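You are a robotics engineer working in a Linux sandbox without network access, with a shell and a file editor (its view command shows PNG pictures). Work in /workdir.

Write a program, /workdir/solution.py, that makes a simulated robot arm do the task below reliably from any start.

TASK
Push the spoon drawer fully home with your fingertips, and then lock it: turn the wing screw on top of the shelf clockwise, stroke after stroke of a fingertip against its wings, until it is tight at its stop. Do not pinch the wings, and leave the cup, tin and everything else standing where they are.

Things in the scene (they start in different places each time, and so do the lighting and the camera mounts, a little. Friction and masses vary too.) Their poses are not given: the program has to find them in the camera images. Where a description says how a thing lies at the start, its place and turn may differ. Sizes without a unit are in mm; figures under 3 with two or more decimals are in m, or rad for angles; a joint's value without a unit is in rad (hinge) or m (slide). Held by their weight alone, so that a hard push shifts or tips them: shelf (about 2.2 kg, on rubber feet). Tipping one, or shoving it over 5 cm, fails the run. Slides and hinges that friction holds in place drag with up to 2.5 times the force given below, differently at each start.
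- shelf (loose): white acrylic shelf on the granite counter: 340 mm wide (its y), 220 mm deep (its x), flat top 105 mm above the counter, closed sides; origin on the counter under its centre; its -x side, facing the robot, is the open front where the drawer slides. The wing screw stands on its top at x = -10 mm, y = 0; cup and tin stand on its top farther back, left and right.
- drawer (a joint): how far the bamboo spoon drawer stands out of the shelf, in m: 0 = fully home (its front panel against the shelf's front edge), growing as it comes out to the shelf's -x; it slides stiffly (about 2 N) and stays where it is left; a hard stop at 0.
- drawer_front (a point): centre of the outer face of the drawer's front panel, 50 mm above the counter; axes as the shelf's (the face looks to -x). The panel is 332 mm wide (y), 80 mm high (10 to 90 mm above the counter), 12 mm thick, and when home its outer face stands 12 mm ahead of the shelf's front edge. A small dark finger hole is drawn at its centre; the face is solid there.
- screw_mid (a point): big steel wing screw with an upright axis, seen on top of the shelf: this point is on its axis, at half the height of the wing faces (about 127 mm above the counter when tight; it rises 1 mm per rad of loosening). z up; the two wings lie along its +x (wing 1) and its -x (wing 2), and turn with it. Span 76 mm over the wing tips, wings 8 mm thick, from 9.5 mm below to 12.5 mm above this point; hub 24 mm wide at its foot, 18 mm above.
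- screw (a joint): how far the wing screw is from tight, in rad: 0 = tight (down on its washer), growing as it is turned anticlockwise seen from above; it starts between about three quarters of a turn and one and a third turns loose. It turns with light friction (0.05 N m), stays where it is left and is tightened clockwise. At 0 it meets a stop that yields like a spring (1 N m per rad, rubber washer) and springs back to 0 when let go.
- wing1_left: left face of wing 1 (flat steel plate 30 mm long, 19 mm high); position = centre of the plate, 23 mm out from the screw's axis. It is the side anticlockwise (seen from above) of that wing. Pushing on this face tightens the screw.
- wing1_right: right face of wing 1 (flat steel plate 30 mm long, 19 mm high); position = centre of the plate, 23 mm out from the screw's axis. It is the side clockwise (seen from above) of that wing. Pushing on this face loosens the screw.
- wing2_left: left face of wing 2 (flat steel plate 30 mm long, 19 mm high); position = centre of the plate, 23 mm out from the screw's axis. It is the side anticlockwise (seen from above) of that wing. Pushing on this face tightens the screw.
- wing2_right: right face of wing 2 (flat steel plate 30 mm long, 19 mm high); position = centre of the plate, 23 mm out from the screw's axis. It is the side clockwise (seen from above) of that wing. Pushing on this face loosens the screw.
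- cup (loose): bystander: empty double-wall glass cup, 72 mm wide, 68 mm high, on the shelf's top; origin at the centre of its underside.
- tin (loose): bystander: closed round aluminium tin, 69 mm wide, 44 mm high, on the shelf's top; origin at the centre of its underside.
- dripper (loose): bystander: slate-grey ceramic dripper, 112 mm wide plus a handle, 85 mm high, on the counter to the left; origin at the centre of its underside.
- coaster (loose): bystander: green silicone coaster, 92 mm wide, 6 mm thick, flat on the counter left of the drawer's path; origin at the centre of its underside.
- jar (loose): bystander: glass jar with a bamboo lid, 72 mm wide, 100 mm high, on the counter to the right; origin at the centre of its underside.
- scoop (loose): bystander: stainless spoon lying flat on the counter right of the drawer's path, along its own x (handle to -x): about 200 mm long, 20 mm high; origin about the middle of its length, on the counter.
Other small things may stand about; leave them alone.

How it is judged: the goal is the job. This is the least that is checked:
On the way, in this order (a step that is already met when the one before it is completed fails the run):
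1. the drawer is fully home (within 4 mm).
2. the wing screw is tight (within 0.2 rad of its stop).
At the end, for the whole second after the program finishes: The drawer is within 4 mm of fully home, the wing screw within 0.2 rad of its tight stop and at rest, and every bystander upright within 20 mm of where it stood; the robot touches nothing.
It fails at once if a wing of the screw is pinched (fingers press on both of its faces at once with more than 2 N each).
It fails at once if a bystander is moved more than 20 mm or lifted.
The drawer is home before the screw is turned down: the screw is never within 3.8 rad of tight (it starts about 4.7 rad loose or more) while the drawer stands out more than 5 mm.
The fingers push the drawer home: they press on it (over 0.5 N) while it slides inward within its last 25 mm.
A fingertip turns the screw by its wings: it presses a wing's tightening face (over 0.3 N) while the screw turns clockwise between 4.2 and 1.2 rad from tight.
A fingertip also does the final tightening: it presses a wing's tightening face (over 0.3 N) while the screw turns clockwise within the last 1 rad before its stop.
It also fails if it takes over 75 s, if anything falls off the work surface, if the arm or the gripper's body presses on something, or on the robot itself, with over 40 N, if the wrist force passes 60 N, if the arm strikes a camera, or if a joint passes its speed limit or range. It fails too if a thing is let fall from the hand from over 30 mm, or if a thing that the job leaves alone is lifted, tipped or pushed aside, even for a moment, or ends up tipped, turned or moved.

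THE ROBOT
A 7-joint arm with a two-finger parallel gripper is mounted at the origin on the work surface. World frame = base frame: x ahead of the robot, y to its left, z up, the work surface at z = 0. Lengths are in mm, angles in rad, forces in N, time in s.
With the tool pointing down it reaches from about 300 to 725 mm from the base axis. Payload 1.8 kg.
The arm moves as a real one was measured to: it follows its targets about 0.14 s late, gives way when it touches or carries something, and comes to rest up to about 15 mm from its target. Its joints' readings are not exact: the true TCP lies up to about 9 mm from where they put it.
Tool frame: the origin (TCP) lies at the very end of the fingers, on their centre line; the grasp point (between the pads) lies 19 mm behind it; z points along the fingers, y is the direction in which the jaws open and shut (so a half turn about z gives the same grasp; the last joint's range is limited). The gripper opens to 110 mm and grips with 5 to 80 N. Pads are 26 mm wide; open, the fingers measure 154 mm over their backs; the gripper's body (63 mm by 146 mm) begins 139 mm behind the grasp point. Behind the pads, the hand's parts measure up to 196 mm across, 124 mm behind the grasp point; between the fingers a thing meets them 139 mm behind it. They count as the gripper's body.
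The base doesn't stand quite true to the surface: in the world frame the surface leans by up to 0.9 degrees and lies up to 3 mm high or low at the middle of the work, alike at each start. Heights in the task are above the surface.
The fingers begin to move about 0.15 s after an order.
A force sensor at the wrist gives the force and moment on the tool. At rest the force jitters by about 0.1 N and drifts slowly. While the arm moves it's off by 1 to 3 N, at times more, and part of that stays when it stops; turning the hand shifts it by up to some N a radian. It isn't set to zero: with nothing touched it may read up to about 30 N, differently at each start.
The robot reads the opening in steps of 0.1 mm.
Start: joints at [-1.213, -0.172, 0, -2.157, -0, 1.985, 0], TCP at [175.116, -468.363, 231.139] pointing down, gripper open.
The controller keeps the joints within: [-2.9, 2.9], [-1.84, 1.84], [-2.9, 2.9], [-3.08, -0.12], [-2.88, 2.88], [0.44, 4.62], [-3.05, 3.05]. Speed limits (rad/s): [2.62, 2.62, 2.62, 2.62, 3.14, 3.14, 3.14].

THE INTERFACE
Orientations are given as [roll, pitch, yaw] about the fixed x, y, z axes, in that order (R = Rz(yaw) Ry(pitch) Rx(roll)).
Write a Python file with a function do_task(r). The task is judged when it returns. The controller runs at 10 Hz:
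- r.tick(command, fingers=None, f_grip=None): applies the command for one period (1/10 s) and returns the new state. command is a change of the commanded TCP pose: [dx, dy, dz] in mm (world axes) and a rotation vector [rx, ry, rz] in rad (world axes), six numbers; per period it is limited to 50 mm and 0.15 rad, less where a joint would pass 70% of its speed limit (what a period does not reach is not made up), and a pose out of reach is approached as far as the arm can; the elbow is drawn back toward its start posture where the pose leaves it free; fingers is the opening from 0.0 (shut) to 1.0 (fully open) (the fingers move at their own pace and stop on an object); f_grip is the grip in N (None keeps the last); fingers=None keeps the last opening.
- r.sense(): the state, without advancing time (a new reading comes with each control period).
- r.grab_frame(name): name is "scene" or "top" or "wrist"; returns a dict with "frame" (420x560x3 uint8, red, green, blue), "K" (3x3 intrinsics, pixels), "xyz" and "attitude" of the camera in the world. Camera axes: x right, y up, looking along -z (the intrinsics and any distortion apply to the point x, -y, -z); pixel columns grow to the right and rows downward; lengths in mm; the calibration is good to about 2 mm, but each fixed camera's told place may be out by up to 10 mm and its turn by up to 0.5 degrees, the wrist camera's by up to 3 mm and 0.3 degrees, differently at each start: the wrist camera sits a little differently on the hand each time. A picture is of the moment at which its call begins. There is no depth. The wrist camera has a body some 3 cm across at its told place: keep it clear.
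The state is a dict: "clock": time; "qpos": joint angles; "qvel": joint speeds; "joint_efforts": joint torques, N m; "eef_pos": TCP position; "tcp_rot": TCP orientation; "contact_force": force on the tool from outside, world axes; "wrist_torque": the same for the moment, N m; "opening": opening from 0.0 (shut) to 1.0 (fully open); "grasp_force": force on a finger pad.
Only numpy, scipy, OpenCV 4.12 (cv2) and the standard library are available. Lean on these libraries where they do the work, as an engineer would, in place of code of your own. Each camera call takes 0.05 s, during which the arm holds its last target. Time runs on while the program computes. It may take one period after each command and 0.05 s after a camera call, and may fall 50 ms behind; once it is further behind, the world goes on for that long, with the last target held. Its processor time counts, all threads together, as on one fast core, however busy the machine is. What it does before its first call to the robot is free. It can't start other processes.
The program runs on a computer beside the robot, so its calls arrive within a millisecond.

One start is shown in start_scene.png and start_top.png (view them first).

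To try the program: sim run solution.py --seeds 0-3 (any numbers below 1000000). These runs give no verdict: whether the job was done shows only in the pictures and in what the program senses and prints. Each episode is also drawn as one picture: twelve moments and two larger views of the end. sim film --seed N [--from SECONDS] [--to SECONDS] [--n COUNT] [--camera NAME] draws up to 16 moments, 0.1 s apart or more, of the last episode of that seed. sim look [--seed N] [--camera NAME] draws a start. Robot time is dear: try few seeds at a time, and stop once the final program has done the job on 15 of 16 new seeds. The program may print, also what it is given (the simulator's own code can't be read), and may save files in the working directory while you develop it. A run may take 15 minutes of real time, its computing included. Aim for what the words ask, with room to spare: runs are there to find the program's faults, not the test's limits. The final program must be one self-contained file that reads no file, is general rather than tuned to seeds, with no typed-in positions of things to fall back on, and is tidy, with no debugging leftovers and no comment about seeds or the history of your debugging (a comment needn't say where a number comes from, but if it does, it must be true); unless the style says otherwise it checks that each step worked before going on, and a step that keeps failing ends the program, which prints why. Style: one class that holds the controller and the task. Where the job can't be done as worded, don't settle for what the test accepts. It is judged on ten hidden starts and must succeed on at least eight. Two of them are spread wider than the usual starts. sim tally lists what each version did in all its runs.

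View /workdir/start_scene.png

View /workdir/start_top.png

```bash
cd /workdir; ls -la; sim --help; sim run --help; sim look --help; sim film --help; nproc; python3 -V
```

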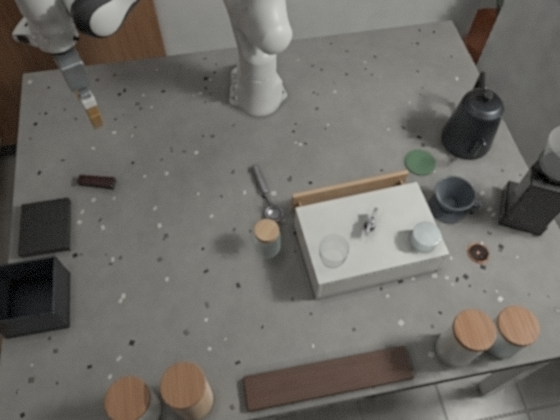

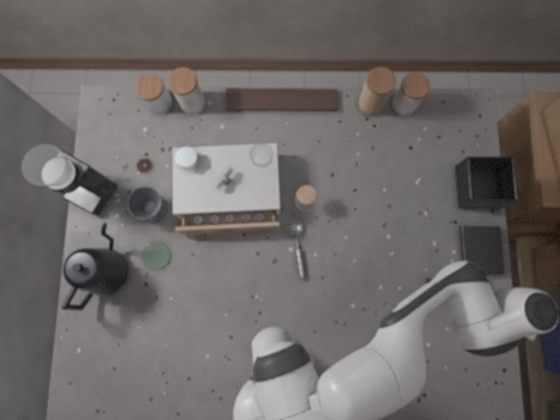

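```text
total 564
drwxr-xr-x  3 agent agent   4096 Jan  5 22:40 .
drwxr-xr-x 23 root  root    4096 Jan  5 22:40 ..
drwxr-xr-x  2 agent agent   4096 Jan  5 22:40 pics
-rw-r--r--  1 agent agent 285498 Jan  1  1970 start_scene.png
-rw-r--r--  1 agent agent 274955 Jan  1  1970 start_top.png
usage: sim [-h] {run,look,film,tally} ...

positional arguments:
  {run,look,film,tally}

options:
  -h, --help            show this help message and exit
usage: sim run [-h] [--seeds SEEDS] [--film] program

positional arguments:
  program

options:
  -h, --help     show this help message and exit
  --seeds SEEDS
  --film
usage: sim look [-h] [--seed SEED] [--camera CAMERA]

options:
  -h, --help       show this help message and exit
  --seed SEED
  --camera CAMERA
usage: sim film [-h] [--seed SEED] [--from START] [--to STOP] [--n N]
                [--camera CAMERA]

options:
  -h, --help       show this help message and exit
  --seed SEED
  --from START
  --to STOP
  --n N
  --camera CAMERA
4
Python 3.13.15
```

```bash
cd /workdir; sim tally; for s in 1 2 3; do sim look --seed $s; done; sim look --seed 1 --camera wrist; ls -la pics
cat > probe.py <<'E'
import numpy as np, cv2, pickle
def do_task(r):
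    s=r.sense(); print(s)
    for n in ("scene","top","wrist"):
        f=r.grab_frame(n); print(n,{k:v for k,v in f.items() if k!='frame'})
E
sim run probe.py --seeds 0
```

```text
no runs yet
picture: /workdir/pics/look_1.png
picture: /workdir/pics/look_2.png
picture: /workdir/pics/look_3.png
picture: /workdir/pics/look_4.png
total 1148
drwxr-xr-x 2 agent agent   4096 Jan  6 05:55 .
drwxr-xr-x 3 agent agent   4096 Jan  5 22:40 ..
-rw-r--r-- 1 agent agent 290764 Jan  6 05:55 look_1.png
-rw-r--r-- 1 agent agent 292737 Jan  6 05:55 look_2.png
-rw-r--r-- 1 agent agent 291762 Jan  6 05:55 look_3.png
-rw-r--r-- 1 agent agent 285377 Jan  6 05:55 look_4.png
seed 0: ran (1.45 s)
  peaks (forces smoothed over 0.04 s; joint_speed as a share of its limit): {'wrist_N': 0.05, 'joint_speed': 0.0}
  printed:
    {'clock': 0.0, 'qpos': array([-1.21300449e+00, -1.72451485e-01,  1.72839732e-05, -2.15722744e+00,
           -3.23167914e-07,  1.98513487e+00,  8.31040161e-06]), 'qvel': array([-0.00373506, -0.00153008, -0.00301826, -0.00026546,  0.00194908,
            0.00498921,  0.00072353]), 'joint_efforts': array([ 1.67677855e-01, -2.68738163e+01,  5.02575767e-02,  2.51037874e+01,
            7.35968076e-01,  2.64041062e+00, -2.19720811e-02]), 'eef_pos': array([ 175.0846892 , -468.26302453,  231.26594017]), 'tcp_rot': array([ 3.14158939e+00, -3.58912355e-04, -1.21299564e+00]), 'contact_force': array([ 2.40748389,  4.57538373, -7.66046312]), 'wrist_torque': array([ 0.1459834 , -0.01092096,  0.0379947 ]), 'grasp_force': 0.0, 'opening': 1.0004343891402716}
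    scene {'K': array([[534.14549822,   0.        , 284.6806232 ],
           [  0.        , 534.14549822, 198.8413828 ],
           [  0.        ,   0.        ,   1.        ]]), 'xyz': array([1167.72586361, -166.76596981, 1322.64300551]), 'attitude': array([ 0.54891355, -0.00453455,  1.31462006])}
    top {'K': array([[434.34558885,   0.        , 285.35691657],
           [  0.        , 434.34558885, 213.96161999],
           [  0.        ,   0.        ,   1.        ]]), 'xyz': array([ 214.23253913,   12.14550458, 1453.64870169]), 'attitude': array([ 1.83938350e-01, -6.81255007e-04, -1.58092582e+00])}
    wrist {'K': array([[326.08478659,   0.        , 276.38077865],
           [  0.        , 326.08478659, 209.06093597],
           [  0.        ,   0.        ,   1.        ]]), 'xyz': array([ 180.92852233, -552.52421022,  453.63793671]), 'attitude': array([-2.45506671e-01,  1.62173664e-03, -2.78336796e+00])}
1 run
```

```bash
cd /workdir; python3 -c "
import cv2,numpy as np
a=[cv2.imread(f'pics/look_{i}.png') for i in (1,2,3,4)]
print([x.shape for x in a])
cv2.imwrite('m.png',np.vstack([np.hstack(a[:2]),np.hstack(a[2:])]))"; ls pics
```

View /workdir/m.png

```text
[(420, 560, 3), (420, 560, 3), (420, 560, 3), (420, 560, 3)]
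look_1.png
look_2.png
look_3.png
look_4.png
```

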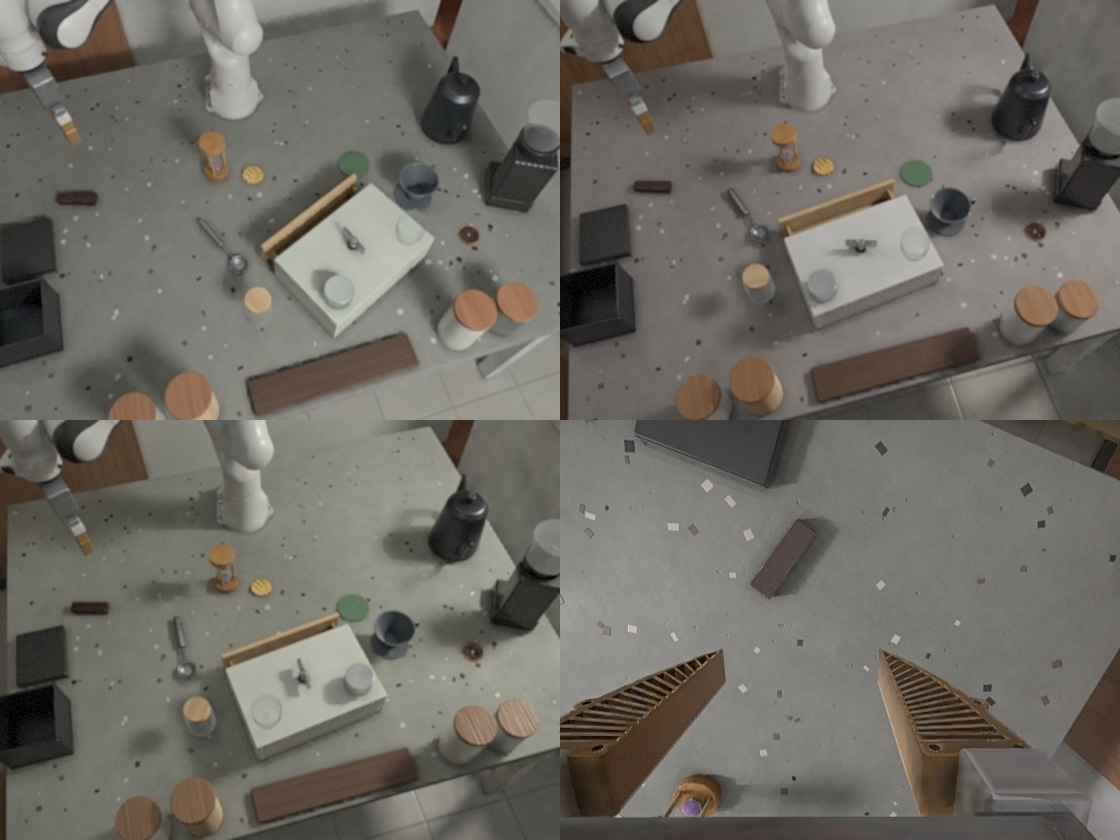

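```bash
cd /workdir; mkdir -p data; cat > probe.py <<'E'
import numpy as np, cv2, pickle
def do_task(r):
    d={n:r.grab_frame(n) for n in ("scene","top","wrist")}
    d['s']=r.sense()
    tag=int(abs(d['top']['xyz'][0])*1000)
    print(tag)
    pickle.dump(d,open(f'data/start_{tag}.pkl','wb'))
E
sim run probe.py --seeds 0-11 | grep -v peaks| tr '\n' ' '; ls data
python3 -c "
import cv2,numpy as np,glob,pickle
a=[pickle.load(open(f,'rb'))['top']['frame'][40:340,60:460,::-1] for f in sorted(glob.glob('data/start*'))]
cv2.imwrite('m.png',np.vstack([np.hstack(a[i:i+4]) for i in (0,4,8)]))"
```

View /workdir/m.png

```text
seed 0: ran (1.45 s)   printed:     214232 seed 1: ran (1.45 s)   printed:     191903 seed 2: ran (1.45 s)   printed:     206907 seed 3: ran (1.45 s)   printed:     219471 seed 4: ran (1.45 s)   printed:     193791 seed 5: ran (1.45 s)   printed:     203867 seed 6: ran (1.45 s)   printed:     229301 seed 7: ran (1.45 s)   printed:     187591 seed 8: ran (1.45 s)   printed:     225839 seed 9: ran (1.45 s)   printed:     206924 seed 10: ran (1.45 s)   printed:     231166 seed 11: ran (1.45 s)   printed:     198845 12 run start_187591.pkl
start_191903.pkl
start_193791.pkl
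start_198845.pkl
start_203867.pkl
start_206907.pkl
start_206924.pkl
start_214232.pkl
start_219471.pkl
start_225839.pkl
start_229301.pkl
start_231166.pkl
```

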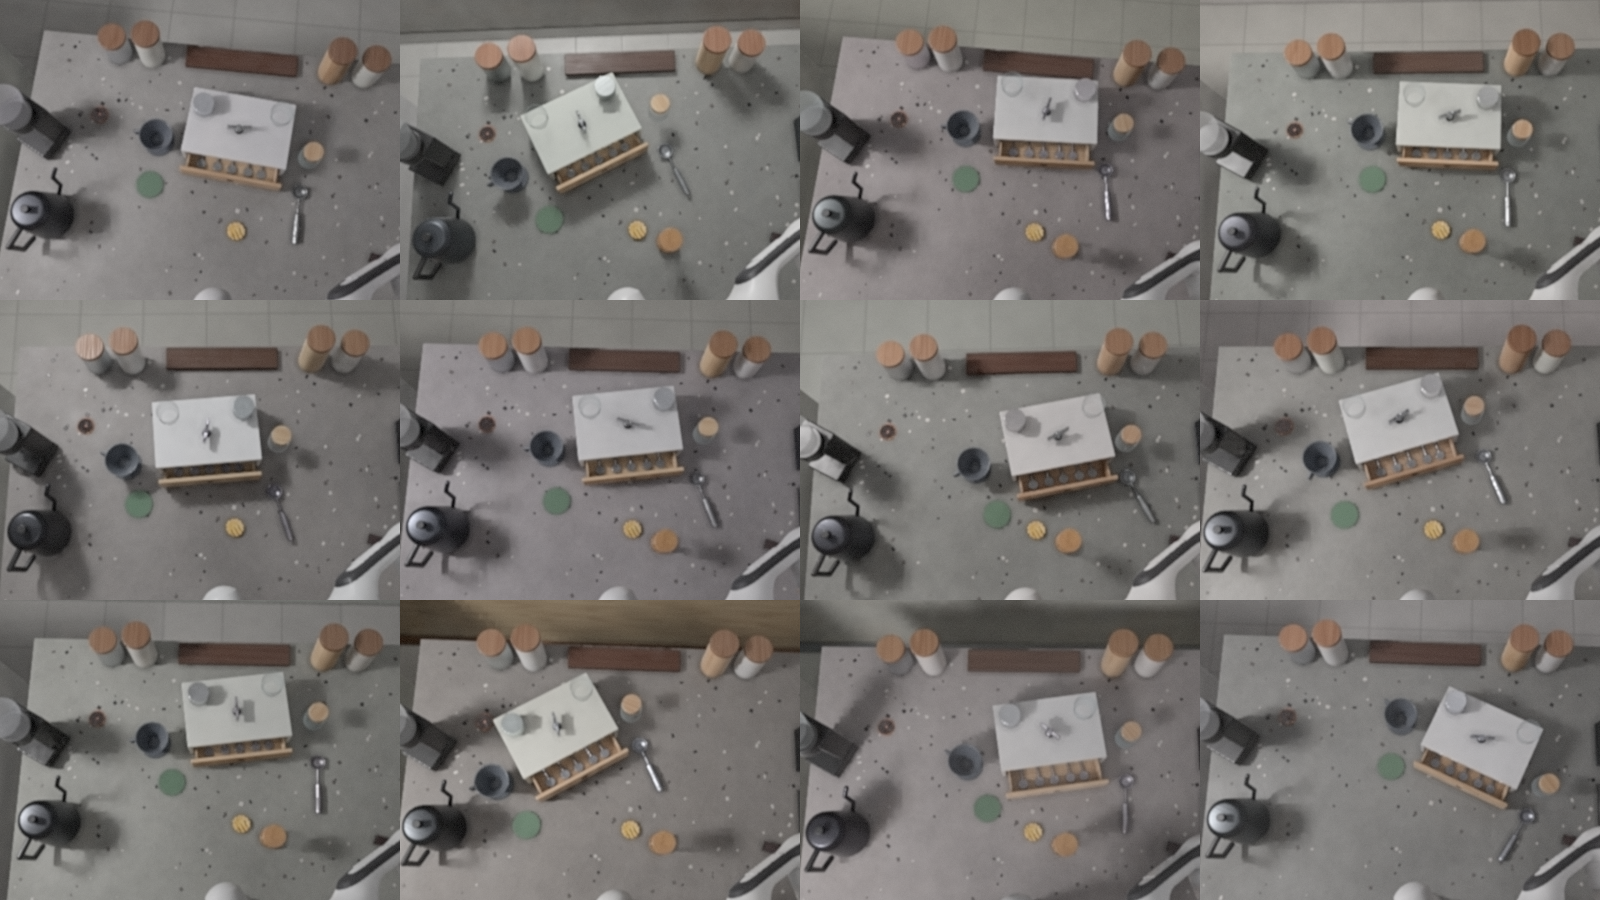

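```bash
cd /workdir; cat > lib.py <<'E'
import numpy as np, cv2
from scipy.spatial.transform import Rotation as Rot
def project(f,P):
    R=Rot.from_euler('xyz',f['attitude']).as_matrix()
    c=(np.asarray(P)-f['xyz'])@R*[1,-1,-1]
    return c[...,:2]/c[...,2:]*[f['K'][0,0],f['K'][1,1]]+f['K'][:2,2]
def sample(f,P,img=None):
    uv=project(f,P).astype(np.float32)
    return cv2.remap(f['frame'] if img is None else img,uv[...,0],uv[...,1],cv2.INTER_LINEAR,borderMode=cv2.BORDER_REPLICATE)
def coarse(f):
    st=5.
    xs=np.arange(150,1000,st); ys=np.arange(-650,650,st)
    X,Y=np.meshgrid(xs,ys,indexing='ij')
    im=sample(f,np.dstack([X,Y,np.full_like(X,105)])).min(2).astype(np.float32)
    im=np.log(np.maximum(im,np.median(im)))
    g=np.arange(-46,47)*st; U,V=np.meshgrid(g,g,indexing='ij'); best=(-1,)
    for a in np.radians(np.arange(-75,76,3)):
        u=U*np.cos(a)+V*np.sin(a); v=-U*np.sin(a)+V*np.cos(a)
        d=np.maximum(abs(u)-110,abs(v)-170)
        i=(d<0)&(d>-30); o=(d>0)&(d<20)
        s=cv2.filter2D(im,-1,(i/i.sum()-o/o.sum()).astype(np.float32))
        k=np.unravel_index(s.argmax(),s.shape)
        if s[k]>best[0]: best=(s[k],X[k],Y[k],a)
    return best
E
python3 -c "
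from lib import *
import glob,pickle,time
for p in sorted(glob.glob('data/start*')):
    d=pickle.load(open(p,'rb')); t=time.time(); print(p,np.round(coarse(d['top']),2),np.round(coarse(d['scene']),2),time.time()-t)
" | sed 's/e+00//g'
cat lib.py > probe2.py; cat >> probe2.py <<'E'
import pickle
def do_task(r):
    f=r.grab_frame('top'); _,x,y,a=coarse(f); tag=int(abs(f['xyz'][0])*1000)
    s=r.sense(); cur=np.r_[s['eef_pos'],s['tcp_rot'][2]]; log=[]; fr=[]
    def go(g,T,w=6):
        nonlocal cur
        n=int(T*10); c0=cur.copy(); g=np.array(g)
        for i in range(1,n+1+w):
            t=min(i/n,1); c=c0+(g-c0)*(3*t*t-2*t**3); d=c-cur; cur=c
            s=r.tick([*d[:3],0,0,d[3]],fingers=0.,f_grip=20); log.append((cur,s))
        print(np.round(cur,2),np.round(s['eef_pos']-cur[:3],1),np.round(s['tcp_rot'],3),np.round(s['contact_force'],1),s['opening'])
        fr.append((r.grab_frame('wrist'),s,r.grab_frame('scene')))
    W=lambda u,v,z,w:[x+u*np.cos(a)-v*np.sin(a),y+u*np.sin(a)+v*np.cos(a),z,a+w]
    go(W(-70,0,260,0),3)
    go(W(-40,0,175,0),1.2)
    go(W(-10,-30,175,1.57),2)
    go(W(-10,30,175,-1.57),3.5)
    pickle.dump(dict(log=log,fr=fr,top=f,c=(x,y,a)),open(f'data/w_{tag}.pkl','wb'))
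E
sim run probe2.py --seeds 0-2
python3 -c "
import cv2,numpy as np,glob,pickle
a=[np.hstack([f[0]['frame'][...,::-1] for f in pickle.load(open(p,'rb'))['fr'][:3]]) for p in sorted(glob.glob('data/w_*'))]
cv2.imwrite('m.png',np.vstack(a))"
```

View /workdir/m.png

```text
data/start_187591.pkl [ 3.3e-01  6.2e+02  5.0 -1.0e-01] [ 3.9e-01  6.1e+02  1.5e+01 -1.0e-01] 0.20004558563232422
data/start_191903.pkl [3.6e-01 6.4e+02 1.7e+02 4.2e-01] [3.30e-01 6.55e+02 1.60e+02 4.20e-01] 0.19503521919250488
data/start_193791.pkl [ 4.00e-01  6.85e+02 -2.00e+01  0.00] [ 4.1e-01  6.8e+02 -2.0e+01  0.0] 0.19771313667297363
data/start_198845.pkl [ 3.90e-01  6.55e+02 -4.50e+01  0.00] [ 4.4e-01  6.6e+02 -5.5e+01  0.0] 0.19981145858764648
data/start_203867.pkl [3.6e-01 6.0e+02 7.5e+01 5.0e-02] [3.60e-01 5.95e+02 7.00e+01 1.00e-01] 0.19927549362182617
data/start_206907.pkl [3.20e-01 6.45e+02 1.00e+01 1.60e-01] [3.7e-01 6.3e+02 2.0e+01 1.6e-01] 0.19850420951843262
data/start_206924.pkl [ 3.4e-01  6.1e+02 -8.5e+01  1.6e-01] [ 3.40e-01  5.95e+02 -8.00e+01  1.60e-01] 0.19093632698059082
data/start_214232.pkl [3.50e-01 6.55e+02 9.50e+01 2.60e-01] [3.70e-01 6.35e+02 1.00e+02 2.60e-01] 0.19106769561767578
data/start_219471.pkl [3.10e-01 6.65e+02 5.00 1.60e-01] [3.70e-01 6.65e+02 1.00e+01 1.60e-01] 0.19194722175598145
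data/start_225839.pkl [4.4e-01 6.2e+02 2.3e+02 5.2e-01] [4.20e-01 6.35e+02 2.30e+02 5.20e-01] 0.19432544708251953
data/start_229301.pkl [ 3.4e-01  6.1e+02 -7.0e+01  1.6e-01] [ 4.00e-01  6.15e+02 -6.50e+01  1.60e-01] 0.19728398323059082
data/start_231166.pkl [ 3.5e-01  5.7e+02 -1.7e+02 -4.2e-01] [ 3.80e-01  5.75e+02 -1.65e+02 -4.20e-01] 0.196577787399292
seed 0: ran (13.93 s, 0.08 s of it while the program computed)
  peaks (forces smoothed over 0.04 s; joint_speed as a share of its limit): {'wrist_N': 0.91, 'joint_speed': 0.43}
  printed:
    [5.8739e+02 7.6880e+01 2.6000e+02 2.6000e-01] [-2.   1.4 -4.3] [-3.135 -0.007  0.245] [ 1.   4.  -7.9] 0.004199095022624434
    [6.1636e+02 8.4650e+01 1.7500e+02 2.6000e-01] [-1.4  1.4 -3. ] [-3.131  0.008  0.258] [ 0.8  3.9 -7.5] 0.004199095022624434
    [653.11  63.43 175.     1.83] [-2.7  1.1 -3.2] [ 3.135 -0.005  1.817] [ 1.9  1.7 -7.4] 0.004199095022624434
    [637.58 121.39 175.    -1.31] [ 4.8 -1.8 -3.4] [-3.138 -0.012 -1.291] [ 2.5  5.1 -7.4] 0.004199095022624434
seed 1: ran (13.92 s, 0.07 s of it while the program computed)
  peaks (forces smoothed over 0.04 s; joint_speed as a share of its limit): {'wrist_N': 0.98, 'joint_speed': 0.43}
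  printed:
    [5.7605e+02 1.4153e+02 2.6000e+02 4.2000e-01] [-1.9  0.8 -4.5] [-3.136 -0.007  0.402] [ 1.1 -3.  -2.2] 0.004199095022624434
    [6.0346e+02 1.5373e+02 1.7500e+02 4.2000e-01] [-1.4  0.7 -3.1] [-3.131  0.007  0.416] [ 0.6 -3.  -1.9] 0.004199095022624434
    [643.07 138.53 175.     1.99] [-2.6  0.1 -3.3] [ 3.135 -0.004  1.974] [-0.5 -3.  -1.9] 0.004199095022624434
    [618.66 193.34 175.    -1.15] [ 7.6 -1.  -3.6] [-3.138 -0.013 -1.134] [ 0.6 -4.4 -1.5] 0.004199095022624434
seed 2: ran (13.92 s, 0.07 s of it while the program computed)
  peaks (forces smoothed over 0.04 s; joint_speed as a share of its limit): {'wrist_N': 0.81, 'joint_speed': 0.43}
  printed:
    [ 5.7586e+02 -9.5000e-01  2.6000e+02  1.6000e-01] [-2.2  2.6 -3.9] [-3.133 -0.009  0.14 ] [-0.4 -1.5 -6.1] 0.004199095022624434
    [6.0549e+02 3.7400e+00 1.7500e+02 1.6000e-01] [-1.3  2.3 -2.4] [-3.127  0.007  0.159] [-0.3 -1.4 -6.4] 0.004199095022624434
    [639.82 -21.19 175.     1.73] [-2.6  2.7 -3. ] [ 3.134 -0.006  1.712] [-0.7 -1.3 -6.6] 0.004199095022624434
    [630.43  38.07 175.    -1.41] [ 5.6 -3.5 -3.5] [-3.138 -0.013 -1.395] [ 0.1 -2.3 -6.7] 0.004199095022624434
seed 0 drawn, picture: /workdir/pics/film_16_0.png
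seed 1 drawn, picture: /workdir/pics/film_16_1.png
seed 2 drawn, picture: /workdir/pics/film_16_2.png
3 run
```

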